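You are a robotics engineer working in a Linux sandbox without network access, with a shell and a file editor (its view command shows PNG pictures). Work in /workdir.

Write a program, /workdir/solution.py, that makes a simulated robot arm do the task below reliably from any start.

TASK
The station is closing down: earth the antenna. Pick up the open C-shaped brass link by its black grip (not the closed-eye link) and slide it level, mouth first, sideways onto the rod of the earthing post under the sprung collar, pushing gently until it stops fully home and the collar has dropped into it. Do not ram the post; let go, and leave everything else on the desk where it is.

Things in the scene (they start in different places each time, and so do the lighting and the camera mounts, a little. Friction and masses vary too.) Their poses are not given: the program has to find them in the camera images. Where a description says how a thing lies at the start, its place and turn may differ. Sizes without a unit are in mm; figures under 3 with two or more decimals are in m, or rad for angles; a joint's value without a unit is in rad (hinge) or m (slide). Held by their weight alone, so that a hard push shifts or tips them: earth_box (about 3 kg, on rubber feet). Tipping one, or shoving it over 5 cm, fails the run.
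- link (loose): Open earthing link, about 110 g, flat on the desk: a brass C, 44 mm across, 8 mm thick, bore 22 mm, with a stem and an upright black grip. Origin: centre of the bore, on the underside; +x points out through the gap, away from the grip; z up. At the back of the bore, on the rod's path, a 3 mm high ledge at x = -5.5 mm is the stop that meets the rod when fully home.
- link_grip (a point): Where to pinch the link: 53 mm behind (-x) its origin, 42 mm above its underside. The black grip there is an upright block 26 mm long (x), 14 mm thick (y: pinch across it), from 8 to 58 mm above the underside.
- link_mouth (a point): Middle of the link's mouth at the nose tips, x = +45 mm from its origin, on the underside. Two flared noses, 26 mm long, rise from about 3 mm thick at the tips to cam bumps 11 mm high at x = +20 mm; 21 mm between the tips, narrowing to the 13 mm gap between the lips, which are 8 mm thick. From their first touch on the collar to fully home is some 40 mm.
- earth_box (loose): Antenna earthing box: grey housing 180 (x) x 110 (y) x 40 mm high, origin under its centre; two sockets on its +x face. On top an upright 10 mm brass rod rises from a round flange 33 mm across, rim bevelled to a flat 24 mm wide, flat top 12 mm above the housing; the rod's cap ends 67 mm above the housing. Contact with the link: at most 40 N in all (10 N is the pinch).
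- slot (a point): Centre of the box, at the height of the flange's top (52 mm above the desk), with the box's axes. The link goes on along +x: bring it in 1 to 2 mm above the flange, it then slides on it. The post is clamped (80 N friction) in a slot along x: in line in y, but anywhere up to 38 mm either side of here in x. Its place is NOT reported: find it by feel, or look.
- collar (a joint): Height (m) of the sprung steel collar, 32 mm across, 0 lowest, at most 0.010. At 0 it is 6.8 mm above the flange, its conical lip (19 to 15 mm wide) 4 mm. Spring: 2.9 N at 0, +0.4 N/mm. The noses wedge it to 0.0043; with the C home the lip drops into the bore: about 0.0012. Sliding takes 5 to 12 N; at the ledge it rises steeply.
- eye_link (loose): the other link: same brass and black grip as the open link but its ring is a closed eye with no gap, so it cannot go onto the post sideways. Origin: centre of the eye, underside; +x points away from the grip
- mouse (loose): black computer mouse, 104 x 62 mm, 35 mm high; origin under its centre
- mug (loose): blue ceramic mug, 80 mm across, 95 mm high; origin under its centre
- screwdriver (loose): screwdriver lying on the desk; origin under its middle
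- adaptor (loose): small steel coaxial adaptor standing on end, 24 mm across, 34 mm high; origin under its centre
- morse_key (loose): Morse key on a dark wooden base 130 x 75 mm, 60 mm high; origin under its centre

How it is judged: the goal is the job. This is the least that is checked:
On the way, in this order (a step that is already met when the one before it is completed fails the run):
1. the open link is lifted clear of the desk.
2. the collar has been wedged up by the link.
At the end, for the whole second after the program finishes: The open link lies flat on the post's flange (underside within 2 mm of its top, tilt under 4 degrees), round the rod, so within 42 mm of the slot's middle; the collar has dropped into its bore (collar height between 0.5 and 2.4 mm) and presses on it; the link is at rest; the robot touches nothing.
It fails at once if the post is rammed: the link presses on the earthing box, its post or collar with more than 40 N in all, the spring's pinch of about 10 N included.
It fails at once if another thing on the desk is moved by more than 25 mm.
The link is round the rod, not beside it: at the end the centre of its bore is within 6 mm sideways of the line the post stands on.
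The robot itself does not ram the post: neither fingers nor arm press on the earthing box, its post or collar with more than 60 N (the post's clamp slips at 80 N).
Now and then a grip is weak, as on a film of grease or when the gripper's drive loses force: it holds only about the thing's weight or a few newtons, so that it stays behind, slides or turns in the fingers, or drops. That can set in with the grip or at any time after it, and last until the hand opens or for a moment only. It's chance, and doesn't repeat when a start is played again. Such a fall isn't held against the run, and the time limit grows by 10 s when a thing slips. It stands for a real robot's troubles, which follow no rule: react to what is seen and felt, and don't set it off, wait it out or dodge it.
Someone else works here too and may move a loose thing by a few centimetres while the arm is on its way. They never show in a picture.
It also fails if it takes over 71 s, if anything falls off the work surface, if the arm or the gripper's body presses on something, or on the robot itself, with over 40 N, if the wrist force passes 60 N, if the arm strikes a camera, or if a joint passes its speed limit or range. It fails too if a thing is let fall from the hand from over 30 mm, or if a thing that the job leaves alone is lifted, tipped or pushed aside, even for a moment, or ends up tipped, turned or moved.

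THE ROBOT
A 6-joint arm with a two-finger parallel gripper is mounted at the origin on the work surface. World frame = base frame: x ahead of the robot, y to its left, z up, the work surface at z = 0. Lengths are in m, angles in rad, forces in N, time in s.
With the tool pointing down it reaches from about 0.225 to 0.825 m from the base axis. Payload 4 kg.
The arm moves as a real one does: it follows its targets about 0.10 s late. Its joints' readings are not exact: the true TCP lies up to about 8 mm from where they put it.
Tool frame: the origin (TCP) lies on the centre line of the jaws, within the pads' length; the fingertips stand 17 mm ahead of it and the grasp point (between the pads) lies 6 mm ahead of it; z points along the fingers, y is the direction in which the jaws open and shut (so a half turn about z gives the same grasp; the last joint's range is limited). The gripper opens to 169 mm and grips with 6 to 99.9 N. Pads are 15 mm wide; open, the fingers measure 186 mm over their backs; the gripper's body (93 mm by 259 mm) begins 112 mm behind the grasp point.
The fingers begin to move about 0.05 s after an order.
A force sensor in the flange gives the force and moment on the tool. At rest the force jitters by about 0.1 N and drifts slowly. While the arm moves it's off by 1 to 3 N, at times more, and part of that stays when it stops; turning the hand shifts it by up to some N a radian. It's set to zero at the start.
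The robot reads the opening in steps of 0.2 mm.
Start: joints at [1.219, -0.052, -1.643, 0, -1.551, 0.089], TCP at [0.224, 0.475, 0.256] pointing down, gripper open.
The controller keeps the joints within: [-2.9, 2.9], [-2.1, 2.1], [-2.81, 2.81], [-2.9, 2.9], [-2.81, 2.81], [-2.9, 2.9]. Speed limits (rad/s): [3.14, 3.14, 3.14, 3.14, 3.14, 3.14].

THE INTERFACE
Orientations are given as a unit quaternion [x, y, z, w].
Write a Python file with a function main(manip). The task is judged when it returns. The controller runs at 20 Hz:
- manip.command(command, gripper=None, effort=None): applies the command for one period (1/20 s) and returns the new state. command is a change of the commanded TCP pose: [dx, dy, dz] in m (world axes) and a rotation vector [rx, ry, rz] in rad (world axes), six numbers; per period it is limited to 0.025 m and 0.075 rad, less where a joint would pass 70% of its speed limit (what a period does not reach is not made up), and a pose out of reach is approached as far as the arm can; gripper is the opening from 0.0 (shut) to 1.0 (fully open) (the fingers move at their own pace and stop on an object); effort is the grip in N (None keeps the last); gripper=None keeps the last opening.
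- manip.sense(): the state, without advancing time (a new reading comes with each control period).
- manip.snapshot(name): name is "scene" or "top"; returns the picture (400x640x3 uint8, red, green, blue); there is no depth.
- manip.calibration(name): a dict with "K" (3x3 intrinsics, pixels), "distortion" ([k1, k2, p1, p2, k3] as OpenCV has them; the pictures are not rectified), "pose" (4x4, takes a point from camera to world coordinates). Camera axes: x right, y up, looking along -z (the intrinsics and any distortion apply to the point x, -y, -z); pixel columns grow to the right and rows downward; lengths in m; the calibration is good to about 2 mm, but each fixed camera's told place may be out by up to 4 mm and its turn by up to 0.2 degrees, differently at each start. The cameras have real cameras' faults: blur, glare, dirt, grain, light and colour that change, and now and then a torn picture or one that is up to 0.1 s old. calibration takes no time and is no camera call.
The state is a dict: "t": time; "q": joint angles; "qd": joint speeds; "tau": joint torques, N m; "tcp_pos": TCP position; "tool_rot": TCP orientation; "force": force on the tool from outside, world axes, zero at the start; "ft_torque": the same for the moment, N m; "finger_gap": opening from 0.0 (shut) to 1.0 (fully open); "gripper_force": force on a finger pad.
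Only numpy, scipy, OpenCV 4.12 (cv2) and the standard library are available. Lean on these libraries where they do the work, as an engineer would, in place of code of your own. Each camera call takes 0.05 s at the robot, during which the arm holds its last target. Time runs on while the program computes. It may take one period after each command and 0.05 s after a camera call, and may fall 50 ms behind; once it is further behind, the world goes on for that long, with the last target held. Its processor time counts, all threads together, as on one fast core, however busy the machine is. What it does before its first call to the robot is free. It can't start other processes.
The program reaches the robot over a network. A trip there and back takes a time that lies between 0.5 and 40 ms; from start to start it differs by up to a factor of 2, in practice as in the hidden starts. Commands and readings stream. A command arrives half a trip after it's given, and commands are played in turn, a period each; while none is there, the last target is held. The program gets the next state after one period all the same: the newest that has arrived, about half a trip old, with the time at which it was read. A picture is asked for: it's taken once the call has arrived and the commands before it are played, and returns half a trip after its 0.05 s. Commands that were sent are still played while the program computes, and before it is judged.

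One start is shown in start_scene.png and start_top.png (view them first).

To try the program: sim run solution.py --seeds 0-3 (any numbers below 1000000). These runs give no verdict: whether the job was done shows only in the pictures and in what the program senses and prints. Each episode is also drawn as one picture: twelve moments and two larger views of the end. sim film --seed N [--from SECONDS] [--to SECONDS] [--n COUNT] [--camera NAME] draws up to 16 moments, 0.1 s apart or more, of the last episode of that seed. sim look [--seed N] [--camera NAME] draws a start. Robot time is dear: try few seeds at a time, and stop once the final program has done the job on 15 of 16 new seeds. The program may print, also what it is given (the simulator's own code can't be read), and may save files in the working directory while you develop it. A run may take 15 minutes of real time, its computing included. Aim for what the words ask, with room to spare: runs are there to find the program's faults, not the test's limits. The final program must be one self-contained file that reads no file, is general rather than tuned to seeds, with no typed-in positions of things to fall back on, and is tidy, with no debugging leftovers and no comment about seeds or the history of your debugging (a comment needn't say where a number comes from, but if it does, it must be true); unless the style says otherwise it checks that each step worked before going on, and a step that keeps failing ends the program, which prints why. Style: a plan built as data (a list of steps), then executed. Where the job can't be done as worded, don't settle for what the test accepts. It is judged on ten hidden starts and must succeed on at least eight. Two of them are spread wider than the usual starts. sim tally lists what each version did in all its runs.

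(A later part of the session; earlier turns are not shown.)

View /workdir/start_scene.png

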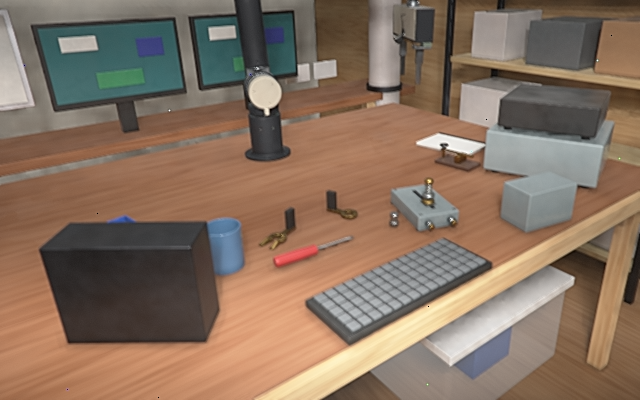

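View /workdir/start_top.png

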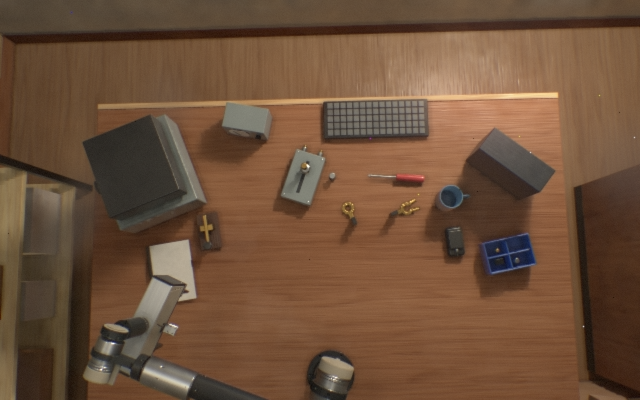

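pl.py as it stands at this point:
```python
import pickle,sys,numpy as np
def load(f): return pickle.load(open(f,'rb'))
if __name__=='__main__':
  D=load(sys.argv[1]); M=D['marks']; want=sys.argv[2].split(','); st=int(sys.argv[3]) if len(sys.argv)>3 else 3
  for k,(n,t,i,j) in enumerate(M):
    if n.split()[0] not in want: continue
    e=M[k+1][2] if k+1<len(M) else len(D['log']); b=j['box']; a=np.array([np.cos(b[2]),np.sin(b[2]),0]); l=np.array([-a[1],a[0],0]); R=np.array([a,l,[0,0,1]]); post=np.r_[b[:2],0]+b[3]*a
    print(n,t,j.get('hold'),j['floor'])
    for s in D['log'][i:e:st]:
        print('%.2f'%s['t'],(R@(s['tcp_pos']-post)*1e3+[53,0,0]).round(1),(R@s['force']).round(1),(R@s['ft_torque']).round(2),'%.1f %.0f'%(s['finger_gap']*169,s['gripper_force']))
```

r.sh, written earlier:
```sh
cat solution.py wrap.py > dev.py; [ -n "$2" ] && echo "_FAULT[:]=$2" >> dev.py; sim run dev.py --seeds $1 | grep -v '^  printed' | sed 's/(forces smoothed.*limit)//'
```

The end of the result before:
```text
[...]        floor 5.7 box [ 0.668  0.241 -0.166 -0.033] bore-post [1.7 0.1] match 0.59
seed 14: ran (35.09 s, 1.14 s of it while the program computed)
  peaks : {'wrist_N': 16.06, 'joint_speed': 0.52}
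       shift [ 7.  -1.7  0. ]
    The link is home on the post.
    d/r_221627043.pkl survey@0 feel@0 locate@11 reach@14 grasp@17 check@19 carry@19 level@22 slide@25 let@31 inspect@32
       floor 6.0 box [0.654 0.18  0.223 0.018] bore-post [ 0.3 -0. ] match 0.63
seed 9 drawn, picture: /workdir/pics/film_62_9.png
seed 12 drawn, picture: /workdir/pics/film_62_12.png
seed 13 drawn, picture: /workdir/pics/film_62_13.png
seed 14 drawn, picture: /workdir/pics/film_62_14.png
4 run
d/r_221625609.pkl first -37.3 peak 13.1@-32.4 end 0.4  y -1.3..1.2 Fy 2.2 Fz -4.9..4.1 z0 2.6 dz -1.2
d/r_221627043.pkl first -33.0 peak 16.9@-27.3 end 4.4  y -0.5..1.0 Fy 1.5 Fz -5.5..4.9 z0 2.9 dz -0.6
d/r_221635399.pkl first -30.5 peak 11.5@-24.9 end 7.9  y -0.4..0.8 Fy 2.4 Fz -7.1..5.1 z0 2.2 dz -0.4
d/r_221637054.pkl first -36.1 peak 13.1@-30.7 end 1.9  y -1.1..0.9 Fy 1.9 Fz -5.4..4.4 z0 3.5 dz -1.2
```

```bash
cd /workdir; python3 pl.py d/r_221627043.pkl slide 2 | sed -n 12,62p; mv d/r_* old; sh r.sh 20 "['carry',30,22,8]"; sh r.sh 21 "['carry',24,14.3,5]"; sh r.sh 22 "['slide',30,16,200]";  sh r.sh 23 "['slide',75,16,200]"
```

```text
26.09 [-48.3  -0.4 104.7] [-0.4  0.2 -1.8] [-0.03  0.02  0.01] 13.4 95
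26.19 [-46.9  -0.5 104.8] [-0.1  0.7 -1.2] [-0.02  0.03 -0.01] 13.4 95
26.29 [-45.6  -0.5 104.9] [ 0.6  0.5 -1.8] [-0.04  0.03 -0.  ] 13.4 95
26.39 [-44.2  -0.4 105. ] [ 0.3  0.4 -1.5] [-0.03  0.03 -0.  ] 13.4 95
26.49 [-42.8  -0.4 105. ] [-0.4 -0.1 -1.7] [-0.03  0.03  0.01] 13.4 95
26.59 [-41.5  -0.3 105. ] [ 0.4  0.6 -0.9] [-0.01  0.03 -0.01] 13.4 95
26.69 [-40.1  -0.3 105. ] [ 0.5  0.4 -1.4] [-0.02  0.03 -0.  ] 13.4 95
26.79 [-38.7  -0.2 105.1] [-0.4  0.4 -1.6] [-0.03  0.03  0.01] 13.4 95
26.89 [-37.3  -0.2 105.1] [-1.6  0.3 -1.4] [-0.02  0.03  0.03] 13.4 95
26.99 [-36.1  -0.2 105. ] [-1.3  0.6 -1.8] [-0.03  0.06  0.03] 13.4 95
27.09 [-35.4  -0.3 105. ] [-0.9  0.4 -2.1] [0.02 0.08 0.03] 13.4 95
27.19 [-34.3  -0.  104.9] [-1.   0.2 -1.7] [0.06 0.25 0.03] 13.4 95
27.29 [-33.3   0.2 104.7] [-3.4  0.8 -0.3] [0.07 1.03 0.03] 13.4 95
27.39 [-32.8   0.3 104.7] [-6.6  1.   1. ] [0.1  1.89 0.03] 13.4 95
27.49 [-32.5   0.2 104.8] [-9.2  1.5  2.8] [0.14 2.52 0.05] 13.4 95
27.59 [-31.7   0.3 104.9] [-9.2  1.3  2.6] [0.16 2.67 0.05] 13.4 95
27.69 [-30.5   0.3 105.1] [-9.7  1.5  1. ] [0.17 2.63 0.07] 13.4 95
27.79 [-29.4   0.3 105.3] [-10.7   1.6   0.2] [0.17 2.66 0.08] 13.4 95
27.89 [-28.5   0.3 105.3] [-12.2   1.8   1.1] [0.19 3.09 0.08] 13.4 95
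27.99 [-28.    0.3 105.4] [-14.5   1.7   1.9] [0.22 3.61 0.08] 13.4 95
28.09 [-27.6   0.2 105.5] [-16.2   1.2   2.3] [0.25 4.1  0.09] 13.4 95
28.19 [-26.    0.3 105.8] [-9.   2.2 -2.6] [0.18 2.62 0.06] 13.4 95
28.29 [-21.9   0.3 106.1] [-1.   0.1 -7.1] [-0.08  0.65 -0.  ] 13.4 95
28.39 [-18.7   0.4 106.9] [-4.3  1.1 -6.3] [-0.09  1.27  0.01] 13.4 95
28.49 [-1.690e+01  1.000e-01  1.068e+02] [-3.1  1.1 -7. ] [-0.07  1.26  0.01] 13.4 95
28.59 [-14.7  -0.2 106.8] [-3.6  0.9 -6.8] [-0.03  1.29  0.01] 13.4 95
28.69 [-12.6  -0.2 106.4] [-3.7  0.5 -6.4] [-0.03  1.27 -0.  ] 13.4 95
28.79 [-10.6  -0.3 106. ] [-2.9  0.1 -6.9] [-0.05  1.22  0.01] 13.4 95
28.89 [ -9.   -0.3 105.5] [-3.3 -0.2 -6. ] [-0.04  1.19  0.01] 13.4 95
28.99 [ -7.9  -0.3 105. ] [-4.9  0.4 -3.5] [-0.02  1.51  0.01] 13.4 95
29.09 [ -6.6  -0.4 104.9] [-6.3  0.7 -1.8] [-0.03  1.71  0.02] 13.4 95
29.19 [ -5.1  -0.4 104.9] [-6.  -0.1 -0.8] [-0.06  1.75  0.02] 13.4 95
29.29 [ -3.7  -0.4 104.9] [-6.4  0.2 -0.6] [-0.07  1.81  0.03] 13.4 95
29.39 [ -1.2  -0.2 104.8] [ 0.1  2.6 -4.4] [0.38 0.2  0.09] 13.4 95
29.49 [ -0.2  -0.2 104.5] [-6.4  1.6  1.3] [0.18 1.48 0.06] 13.4 95
29.59 [  0.7  -0.3 104.5] [-7.2  1.5  2.8] [0.15 1.72 0.05] 13.4 95
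29.69 [  2.2  -0.4 104.5] [-5.6  1.5  0.8] [0.09 1.52 0.03] 13.4 95
29.79 [  3.3  -0.5 104.5] [-5.7  1.3  0.3] [0.04 1.48 0.02] 13.4 95
29.89 [  3.4  -0.5 104.5] [-8.   0.5  2.3] [0.01 1.95 0.02] 13.4 95
29.99 [  3.6  -0.5 104.6] [-8.9  0.7  2.6] [-0.01  2.26  0.02] 13.4 95
30.09 [  3.8  -0.4 104.7] [-10.    0.8   2.2] [-0.06  2.55  0.02] 13.4 95
30.19 [  4.   -0.4 104.8] [-11.    0.1   2.2] [-0.1   2.82  0.01] 13.4 95
30.29 [  4.1  -0.4 104.9] [-12.    0.    1.3] [-0.12  3.09  0.01] 13.4 95
30.39 [  4.3  -0.4 105. ] [-13.1   0.2   1.6] [-0.14  3.4   0.01] 13.4 95
30.49 [  4.4  -0.4 105.1] [-14.3   0.2   1.6] [-0.17  3.71  0.01] 13.4 95
30.59 [  4.5  -0.4 105.2] [-14.2   0.    1.5] [-0.18  3.85 -0.  ] 13.4 95
30.69 [  4.5  -0.4 105.2] [-13.8   0.1   0.2] [-0.19  3.77 -0.  ] 13.4 95
30.79 [  4.4  -0.4 105.2] [-11.3  -0.   -1.1] [-0.14  3.22 -0.  ] 13.4 95
30.89 [  4.3  -0.4 105.1] [-10.1   0.4  -1.5] [-0.12  2.89  0.  ] 13.4 95
30.99 [  4.1  -0.4 105. ] [-8.5  0.5 -1.7] [-0.1   2.51 -0.  ] 13.4 95
31.09 [  4.   -0.4 104.9] [-7.1  0.1 -3. ] [-0.08  2.12 -0.  ] 13.4 95
seed 20: ran (33.32 s, 2.98 s of it while the program computed)
  peaks : {'wrist_N': 14.59, 'joint_speed': 0.44}; upsets: ['link was moved 26 mm at 12.8 s']
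       shift [5.3 6.1 0. ]
       FAULT 19.2833
    19.9 s, carry it to the box: the link has slipped out of the fingers
    21.3 s, locate the link: the open link is not to be seen standing on its underside
    24.1 s, locate the link: the open link is not to be seen standing on its underside
    27.0 s, locate the link: the open link is not to be seen standing on its underside
    29.8 s, locate the link: the open link is not to be seen standing on its underside
    Giving up: 'locate the link' failed 4 times.
    d/r_221728128.pkl survey@0 feel@0 locate@11 reach@13 grasp@16 check@18 carry@18 locate@20 locate@23 locate@26 locate@28
       floor 5.1 box [ 0.569  0.232  0.016 -0.007] bore-post [ -21.9 -258.7] match 0.69
seed 20 drawn, picture: /workdir/pics/film_63_20.png
1 run
seed 21: ran (35.11 s, 3.07 s of it while the program computed)
  peaks : {'wrist_N': 13.67, 'joint_speed': 0.4}
       shift [-0.4 -4.8  0. ]
       FAULT 19.3
    19.7 s, carry it to the box: the link has slipped out of the fingers
    21.7 s, locate the link: the open link is not to be seen standing on its underside
    24.9 s, locate the link: the open link is not to be seen standing on its underside
    28.2 s, locate the link: the open link is not to be seen standing on its underside
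    31.5 s, locate the link: the open link is not to be seen standing on its underside
    Giving up: 'locate the link' failed 4 times.
    d/r_221814770.pkl survey@0 feel@0 locate@10 reach@13 grasp@16 check@18 carry@18 locate@20 locate@23 locate@27 locate@30
       floor 5.4 box [ 0.583  0.275 -0.283  0.009] bore-post [   0.9 -341.8] match 0.68
seed 21 drawn, picture: /workdir/pics/film_64_21.png
1 run
seed 22: stopped at 71.00 s: out of time (71.0 s, 1.74 s of it while the program computed)
  peaks : {'wrist_N': 39.89, 'joint_speed': 0.53}
       shift [4.3 1.5 0. ]
    17.9 s, check the hold: the wrist cannot turn this grasp to the post
       FAULT 38.8
    40.1 s, slide it home: the hand goes on without the link
       link [ 0.619  0.117  0.097  0.045 -0.126]
    54.4 s, check the hold: the link lay on the box, so it may not be level in the hand
    d/r_221959753.pkl survey@0 feel@0 locate@11 reach@13 grasp@16 check@18 locate@24 reach@25 grasp@28 check@30 carry@30 level@33 slide@37 locate@47 reach@49 grasp@52 check@54 locate@60 reach@61 grasp@63 check@66 carry@66 level@68
       floor 5.8 box [ 0.669  0.123  0.109 -0.003] bore-post [-209.7  -33.9] match 0.79
seed 22 drawn, picture: /workdir/pics/film_65_22.png
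1 run
seed 23: ran (46.07 s, 1.39 s of it while the program computed)
  peaks : {'wrist_N': 15.16, 'joint_speed': 0.43}; upsets: ['link was moved 27 mm at 12.2 s']
       shift [3.5 1.6 0. ]
       FAULT 28.2583
    30.2 s, slide it home: the hand goes on without the link
       link [ 0.565  0.166  6.002  0.052 -0.056]
    The link is home on the post.
    d/r_222067002.pkl survey@0 feel@0 locate@11 reach@13 grasp@16 check@18 carry@18 level@21 slide@25 locate@33 reach@35 grasp@37 slide@40 let@42 inspect@43
       floor 5.0 box [ 0.56   0.166 -0.269  0.011] bore-post [2.3 0.3] match 0.53
seed 23 drawn, picture: /workdir/pics/film_66_23.png
1 run
```

```bash
cd /workdir; sim film --seed 20 --from 19.2 --to 20.4 --n 12;  sim film --seed 21 --from 19.2 --to 20.4 --n 12; python3 pl.py d/r_221959753.pkl check,slide 3 | awk '{print}' | sed -n 1,200p
```

View /workdir/pics/film_63_20.png

View /workdir/pics/film_64_21.png

```text
picture: /workdir/pics/part_0_20.png
picture: /workdir/pics/part_1_21.png
check the hold 17.8583 0.04457127384287169 0.005763561786009251
17.91 [  -7.6 -366.7   50.3] [-0.1  1.5  0.2] [-0.02 -0.08  0.05] 13.4 95
18.06 [  -7.8 -366.6   50.3] [ 0.8  0.9 -0.5] [-0.11 -0.25  0.04] 13.4 95
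18.21 [ -10.1 -365.7   61.7] [-0.9  1.3 -2.9] [-0.02 -0.05  0.05] 13.4 95
18.36 [  -8.1 -366.5   91.2] [ 1.6  2.6 -2.5] [-0.03 -0.08  0.06] 13.4 95
18.51 [  -7.7 -366.7  120. ] [ 1.9  0.8 -0.3] [-0.02 -0.07  0.05] 13.4 95
18.66 [  -7.6 -366.7  147.9] [-0.1  1.8 -2.1] [-0.   -0.04  0.08] 13.4 95
18.81 [  -7.2 -366.9  168.1] [1.1 1.6 1.3] [-0.03 -0.05  0.04] 13.4 95
18.96 [  -7.7 -366.7  171.9] [-0.2  1.9 -2.5] [ 0.   -0.    0.06] 13.4 95
19.11 [ -16.4 -366.1  173.1] [ 3.2  0.7 -0.5] [ 0.01 -0.29  0.07] 13.4 95
19.26 [ -49.1 -371.5  173.2] [ 0.8  0.6 -0.2] [-0.01 -0.12  0.07] 13.4 95
19.41 [ -91.1 -378.6  173.8] [ 1.7  1.5 -3.5] [-0.04 -0.07  0.06] 13.4 95
19.56 [-133.6 -385.6  174. ] [ 1.3  2.1 -1.2] [-0.03 -0.02  0.07] 13.4 95
19.71 [-175.2 -392.8  174.2] [0.5 1.3 1.3] [-0.03 -0.01  0.07] 13.4 95
19.86 [-201.5 -396.5  174.4] [ 0.   0.8 -0.6] [-0.08  0.15  0.09] 13.4 95
20.01 [-205.6 -397.6  173.6] [ 0.4  0.8 -0.9] [-0.07 -0.    0.05] 13.4 95
20.16 [-204.7 -398.3  172.6] [ 1.1  1.2 -0. ] [-0.05 -0.01  0.06] 13.4 95
20.31 [-205.  -398.   165.9] [ 0.1  2.4 -0.8] [-0.04 -0.03  0.09] 13.4 95
20.46 [-205.4 -397.8  156.2] [ 1.3  2.3 -1.2] [-0.05 -0.05  0.09] 13.4 95
20.61 [-205.5 -397.7  146.7] [ 2.2  2.  -0.7] [-0.04 -0.06  0.1 ] 13.4 95
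20.76 [-205.5 -397.7  137.5] [ 1.   2.3 -0.3] [-0.05 -0.04  0.08] 13.4 95
20.91 [-205.6 -397.7  128.4] [ 1.4  2.3 -1.4] [-0.05 -0.05  0.08] 13.4 95
21.06 [-205.5 -397.6  119.4] [ 1.9  1.3 -1.3] [-0.06 -0.06  0.08] 13.4 95
21.21 [-205.5 -397.6  110.4] [ 2.3  1.9 -1. ] [-0.05 -0.07  0.09] 13.4 95
21.36 [-205.5 -397.6  101.4] [2.1 1.4 0.2] [-0.06 -0.07  0.09] 13.4 95
21.51 [-205.5 -397.6   92.4] [ 1.7  1.4 -1. ] [-0.05 -0.05  0.1 ] 13.4 95
21.66 [-205.5 -397.6   83.4] [ 1.   1.3 -0.9] [-0.05 -0.06  0.09] 13.4 95
21.81 [-205.5 -397.6   74.4] [ 1.7  1.1 -0.6] [-0.05 -0.05  0.09] 13.4 95
21.96 [-205.4 -397.5   65.4] [ 2.1  1.8 -1.4] [-0.05 -0.04  0.09] 13.4 95
22.11 [-205.4 -397.5   56.4] [ 0.8  2.3 -0.4] [-0.05 -0.05  0.09] 13.4 95
22.26 [-205.5 -397.6   49. ] [ 0.   1.4 21.3] [-0.03 -0.06  0.08] 13.4 95
22.41 [-205.2 -397.7   49. ] [-4.   7.2 33.2] [ 1.46  1.75 -0.05] 13.4 95
22.56 [-204.1 -398.2   45.9] [1.6 1.5 0.6] [-0.14 -0.07  0.1 ] 21.9 0
22.71 [-204.5 -396.5   43.8] [2.  1.6 0.1] [ 0.01 -0.04  0.08] 37.3 0
22.86 [-204.4 -396.2   43.5] [1.5 1.7 0.5] [-0.   -0.05  0.08] 38.1 0
23.01 [-204.6 -396.3   43.4] [1.6 1.6 0.4] [-0.01 -0.03  0.09] 38.1 0
23.16 [-207.6 -395.2   48.7] [ 0.6  2.  -2.8] [ 0.01 -0.01  0.07] 38.1 0
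23.31 [-206.7 -397.3   73.7] [2.3 1.8 0.6] [-0.03 -0.08  0.1 ] 38.1 0
23.46 [-206.6 -398.   101.7] [2.  2.2 0.7] [ 0.01 -0.01  0.09] 38.1 0
23.61 [-206.4 -398.2  128. ] [-0.2  2.6  1.3] [ 0.01 -0.02  0.08] 38.1 0
check the hold 30.3083 0.0445773931657048 0.005763561786009251
slide it home 37.35 0.0445773931657048 0.005763561786009251
37.40 [-68.2   0.3 105.5] [-0.6  1.2 -1.3] [0.01 0.04 0.03] 13.4 95
37.55 [-68.    0.4 106.2] [-0.6  1.3 -1. ] [0.02 0.03 0.04] 13.4 95
37.70 [-67.    0.6 107.7] [-0.7  1.  -0.7] [0.01 0.05 0.04] 13.4 95
37.85 [-62.5   1.2 107.1] [ 0.4  2.6 -0.9] [0.04 0.03 0.07] 13.4 95
38.00 [-58.7   1.1 105.7] [-0.4  1.4  0.1] [0.07 0.02 0.04] 13.4 95
38.15 [-5.480e+01  1.000e-01  1.049e+02] [-1.1  0.8 -0.2] [0.01 0.03 0.04] 13.4 95
38.30 [-50.7  -0.4 104.7] [-0.5  1.2 -0.7] [0.01 0.03 0.03] 13.4 95
38.45 [-47.2  -0.5 104.8] [-0.5  0.5 -0.9] [0.   0.02 0.03] 13.4 95
38.60 [-45.4  -0.5 104.9] [-1.3  0.4 -1.1] [-0.01  0.05  0.04] 13.4 95
38.75 [-43.4  -0.2 105. ] [-1.7  0.8 -1.3] [0.01 0.05 0.07] 13.4 95
38.90 [-41.4  -0.2 105.1] [-0.6  0.9 -0. ] [0.02 0.03 0.05] 14.4 0
39.05 [-38.9  -0.2 105.5] [-0.2  1.3  0.2] [0.02 0.   0.05] 15.9 0
39.20 [-37.   -0.2 105.3] [ 0.4  0.6 -0.1] [-0.    0.    0.02] 15.9 0
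39.35 [-35.   -0.2 105.1] [ 1.   1.  -0.1] [-0.   -0.01  0.  ] 15.9 0
39.50 [-32.9  -0.2 105. ] [-0.2  1.8 -0.4] [ 0.02 -0.    0.03] 15.9 0
39.65 [-30.8  -0.2 105. ] [-1.   2.1 -0.3] [0.03 0.01 0.07] 15.9 0
39.80 [-28.7  -0.2 105.1] [-1.4  1.5 -0.4] [0.01 0.03 0.07] 15.9 0
39.95 [-26.6  -0.2 105.1] [-0.5  1.3 -0.3] [0.01 0.01 0.04] 15.9 0
40.10 [-24.5  -0.2 105.1] [-1.   1.1  0.7] [ 0.02 -0.01  0.04] 15.9 0
40.25 [-22.8  -0.2 105.1] [-0.2  1.2  0. ] [ 0.01 -0.01  0.04] 15.9 0
40.40 [-23.9  -0.3 105.4] [0.1 1.2 0.8] [ 0.04 -0.05  0.04] 15.9 0
40.55 [-29.3  -0.9 105.1] [0.6 1.4 0.5] [ 0.01 -0.02  0.01] 15.9 0
40.70 [-34.   -1.1 105.1] [-0.1  0.1 -0.8] [-0.02  0.    0.01] 15.9 0
40.85 [-38.6  -0.7 105.2] [-0.1  0.8  0.7] [ 0.01 -0.01  0.01] 15.9 0
41.00 [-4.310e+01 -1.000e-01  1.052e+02] [0.1 2.3 0.3] [0.02 0.   0.06] 15.9 0
41.15 [-4.770e+01  1.000e-01  1.052e+02] [-0.5  1.6  0.5] [ 0.03 -0.01  0.06] 15.9 0
41.30 [-52.2   0.2 105.2] [-0.4  1.5  0.9] [ 0.02 -0.02  0.04] 15.9 0
41.45 [-56.7   0.2 105.2] [-0.3  2.   0.1] [0.01 0.02 0.05] 15.9 0
41.60 [-61.2   0.2 105.1] [0.3 0.8 0.2] [ 0.02 -0.01  0.04] 15.9 0
41.75 [-65.2   0.2 105.2] [-0.1  0.7  0.6] [ 0.01  0.   -0.01] 15.9 0
41.90 [-65.6   0.6 105.2] [1.1 0.5 0.3] [ 0.03 -0.09  0.02] 15.9 0
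42.05 [-67.7   0.3 110.7] [ 0.3  2.3 -2.2] [0.03 0.03 0.06] 15.9 0
42.20 [-66.4   0.4 137.4] [-0.4  2.3 -1.3] [ 0.   -0.02  0.04] 15.9 0
42.35 [-65.6   0.5 163.9] [0.6 1.3 2.8] [ 0.01 -0.    0.02] 15.9 0
42.50 [-66.2   0.4 172.2] [-0.1  1.6 -0.2] [0.02 0.   0.03] 15.9 0
42.65 [-83.1  -1.9 173.3] [0.8 0.3 0.6] [ 0.04 -0.19  0.02] 15.9 0
42.80 [-124.    -5.   173.8] [-2.4  4.   0.8] [ 0.01 -0.02  0.02] 15.9 0
42.95 [-168.4   -8.3  174.2] [-0.7  0.   1.2] [-0.01  0.03  0.01] 15.9 0
43.10 [-205.1   -9.9  174.4] [-3.2  5.6 -0.9] [0.32 0.3  0.04] 15.9 0
43.25 [-213.5  -10.6  173.9] [-0.2  0.1 -0.4] [-0.02  0.03 -0.  ] 15.9 0
43.40 [-213.5  -10.6  172.8] [-0.2  1.   1.5] [ 0.01 -0.    0.01] 15.9 0
43.55 [-213.4  -10.6  165.4] [0.1 2.2 0.9] [ 0.03 -0.01  0.05] 15.9 0
43.70 [-213.8  -10.7  155.9] [0.5 1.4 1.3] [ 0.04 -0.02  0.04] 15.9 0
43.85 [-213.9  -10.9  146.7] [-0.6  0.4  0.6] [ 0.02 -0.    0.04] 15.9 0
44.00 [-213.8  -11.1  137.7] [ 0.2  1.7 -0.9] [ 0.03 -0.01  0.05] 15.9 0
44.15 [-213.8  -11.3  128.6] [ 1.   1.5 -0.2] [ 0.02 -0.02  0.02] 15.9 0
44.30 [-213.8  -11.3  119.6] [-1.5  0.3  0.9] [0.01 0.01 0.03] 15.9 0
44.45 [-213.8  -11.3  110.7] [-0.9  1.6 -0.2] [0.02 0.01 0.06] 15.9 0
44.60 [-213.8  -11.3  101.7] [-0.8  1.5  1. ] [ 0.03 -0.01  0.05] 15.9 0
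44.75 [-213.8  -11.3   92.7] [0.7 1.1 0.8] [ 0.03 -0.02  0.04] 15.9 0
44.90 [-213.8  -11.4   83.7] [-0.6  1.1  0.5] [ 0.03 -0.01  0.05] 15.9 0
45.05 [-213.8  -11.4   74.7] [0.2 2.  0.5] [ 0.01 -0.    0.03] 15.9 0
45.20 [-213.8  -11.4   65.7] [-0.2  2.2  2. ] [ 0.05 -0.02  0.05] 15.9 0
45.35 [-213.8  -11.4   56.7] [-0.6  1.7  0.5] [0.01 0.01 0.05] 15.9 0
45.50 [-213.8  -11.4   47.7] [-0.5  0.7  0.5] [ 0.02 -0.02  0.02] 15.9 0
45.65 [-214.1  -11.4   39.5] [-1.4  1.1 -0.8] [0.01 0.02 0.06] 15.9 0
45.80 [-213.9  -11.4   38.2] [-0.8  1.6  0.1] [0.03 0.01 0.06] 16.9 0
45.95 [-213.9  -11.4   38.2] [-0.6  1.9  0.6] [0.03 0.01 0.06] 36.3 0
46.10 [-213.9  -11.4   38.2] [-0.8  1.9  0.1] [0.03 0.01 0.07] 37.8 0
46.25 [-213.9  -11.4   38.2] [-0.9  1.9  0.4] [0.04 0.01 0.07] 38.1 0
46.40 [-215.7  -11.8   40.4] [ 0.2  1.7 -1.2] [0.03 0.03 0.04] 38.1 0
46.55 [-215.3  -12.3   61. ] [ 0.4  1.3 -0.5] [ 0.03 -0.05  0.04] 38.1 0
46.70 [-214.5  -12.4   90. ] [-1.   1.4 -0.1] [0.02 0.01 0.07] 38.1 0
46.85 [-214.3  -12.3  118.8] [-1.8  1.8  0.8] [ 0.02 -0.01  0.04] 38.1 0
47.00 [-213.8  -12.2  139.4] [-0.5  2.1  1.9] [ 0.01 -0.02  0.02] 38.1 0
47.15 [-215.   -12.6  144.8] [2.8 1.5 0.7] [ 0.08 -0.25  0.01] 38.1 0
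47.30 [-228.5  -19.5  146.3] [-1.1  0.8  0.1] [-0.07  0.2   0.04] 38.1 0
check the hold 54.375 0.04463505992086494 0.005763561786009251
54.42 [-51.4   1.2  88.2] [-0.1  0.4 -0. ] [-0.18  0.03  0.04] 13.4 95
54.58 [-51.4   1.4  88.1] [0.3 0.6 2.7] [-0.26 -0.16  0.04] 13.4 95
54.73 [-54.3   1.7  87.6] [1.4 0.8 2.3] [-0.04 -0.53  0.03] 13.4 95
54.88 [-60.1   2.   86.9] [0.5 0.4 0. ] [ 0.01 -0.17  0.02] 13.4 95
55.02 [-65.3   2.1  86.8] [-0.4  1.8 -0.7] [0.03 0.01 0.03] 13.4 95
55.17 [-69.5   2.1  87.5] [ 0.7  1.3 -0.5] [0.03 0.03 0.02] 13.4 95
55.33 [-69.2   2.6  87.9] [-0.   1.9 -1.8] [0.03 0.04 0.05] 13.4 95
55.48 [-70.1   2.5  91.5] [-0.9  1.5 -3. ] [0.05 0.06 0.08] 13.4 95
55.62 [-70.2   2.1 114.8] [ 0.2  1.1 -0.5] [-0.01  0.05  0.06] 13.4 95
55.77 [-68.3   2.5 143.4] [ 0.5  3.5 -1.9] [-0.    0.06  0.05] 13.4 95
55.92 [-67.9   2.5 166.3] [0.3 2.6 1.2] [0.02 0.01 0.02] 13.4 95
56.08 [-68.7   2.4 172.1] [ 1.3  1.3 -2.1] [ 0.02 -0.06  0.01] 13.4 95
56.23 [-87.6  -0.3 173. ] [3.4 1.4 0. ] [ 0.02 -0.21  0.03] 13.4 95
56.38 [-132.9   -4.2  173.6] [ 0.3  0.3 -2.2] [0.02 0.02 0.04] 13.4 95
56.52 [-182.3   -8.3  174.1] [ 0.8 -0.2 -0.2] [0.03 0.   0.03] 13.4 95
56.67 [-212.2   -9.7  174.3] [-3.6  1.2 -2.2] [-0.09  0.35  0.05] 13.4 95
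56.83 [-216.1  -10.1  173.3] [-0.4  1.7 -1.2] [0.03 0.06 0.04] 13.4 95
56.98 [-216.2  -10.2  170.9] [-0.7  1.4  0.5] [0.03 0.04 0.05] 13.4 95
57.12 [-215.6  -10.1  161.9] [ 1.4  1.9 -0.6] [0.05 0.   0.03] 13.4 95
57.27 [-215.7  -10.2  152.5] [ 0.3  0.6 -0.4] [0.01 0.02 0.02] 13.4 95
57.42 [-215.9  -10.3  143.3] [ 0.1  1.1 -1.2] [0.   0.04 0.03] 13.4 95
57.58 [-216.   -10.5  134.3] [-0.6  0.9 -1.2] [0.01 0.03 0.02] 13.4 95
57.73 [-216.1  -10.6  125.3] [-0.3  2.  -0.5] [0.01 0.04 0.06] 13.4 95
57.88 [-216.1  -10.7  116.3] [-0.1  1.9 -0.6] [0.04 0.02 0.03] 13.4 95
58.02 [-216.1  -10.7  107.3] [-0.7  1.4 -1.2] [0.03 0.03 0.04] 13.4 95
58.17 [-216.1  -10.7   98.3] [-0.1  2.1 -2. ] [0.02 0.05 0.05] 13.4 95
58.33 [-216.1  -10.7   89.3] [-0.2  1.5 -0.7] [0.04 0.04 0.06] 13.4 95
58.48 [-216.1  -10.7   80.3] [-0.3  1.8 -1.1] [0.02 0.02 0.02] 13.4 95
58.62 [-216.1  -10.7   71.3] [-1.   0.2 -1.2] [0.02 0.05 0.06] 13.4 95
58.77 [-216.1  -10.7   62.3] [-0.7  2.4  0. ] [0.02 0.03 0.04] 13.4 95
58.92 [-216.1  -10.7   53.3] [-0.3  2.1 -1.1] [0.04 0.03 0.06] 13.4 95
59.08 [-215.3  -10.8   49.4] [-8.2  3.3 41.1] [0.55 2.76 0.05] 13.4 95
59.23 [-215.3  -10.8   49.3] [-9.3  3.1 40.1] [0.49 3.   0.05] 13.4 95
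59.38 [-216.4  -11.6   44.4] [-3.   1.5  0.5] [-0.02  0.21  0.07] 31.6 0
59.52 [-215.3  -12.1   43.5] [0.9 2.4 0.4] [ 0.04 -0.11  0.06] 37.8 0
59.67 [-215.4  -11.9   43.4] [-0.1  2.   0.6] [ 0.04 -0.02  0.05] 38.1 0
59.83 [-216.1  -11.6   43.6] [1.3 2.2 0.4] [ 0.06 -0.07  0.04] 38.1 0
59.98 [-218.7  -11.7   56.3] [-1.1  1.9 -0.3] [0.04 0.02 0.06] 38.1 0
60.12 [-216.8  -11.1   83.1] [-0.6  2.4 -0.5] [ 0.   -0.01  0.03] 38.1 0
60.27 [-216.6  -11.   110.7] [-0.8  1.6 -0.1] [ 0.03 -0.01  0.05] 38.1 0
60.42 [-216.1  -10.9  134.4] [-0.8 -0.3  1.8] [ 0.02 -0.01  0.04] 38.1 0
check the hold 65.7417 0.04490128743643071 0.005763561786009251
```

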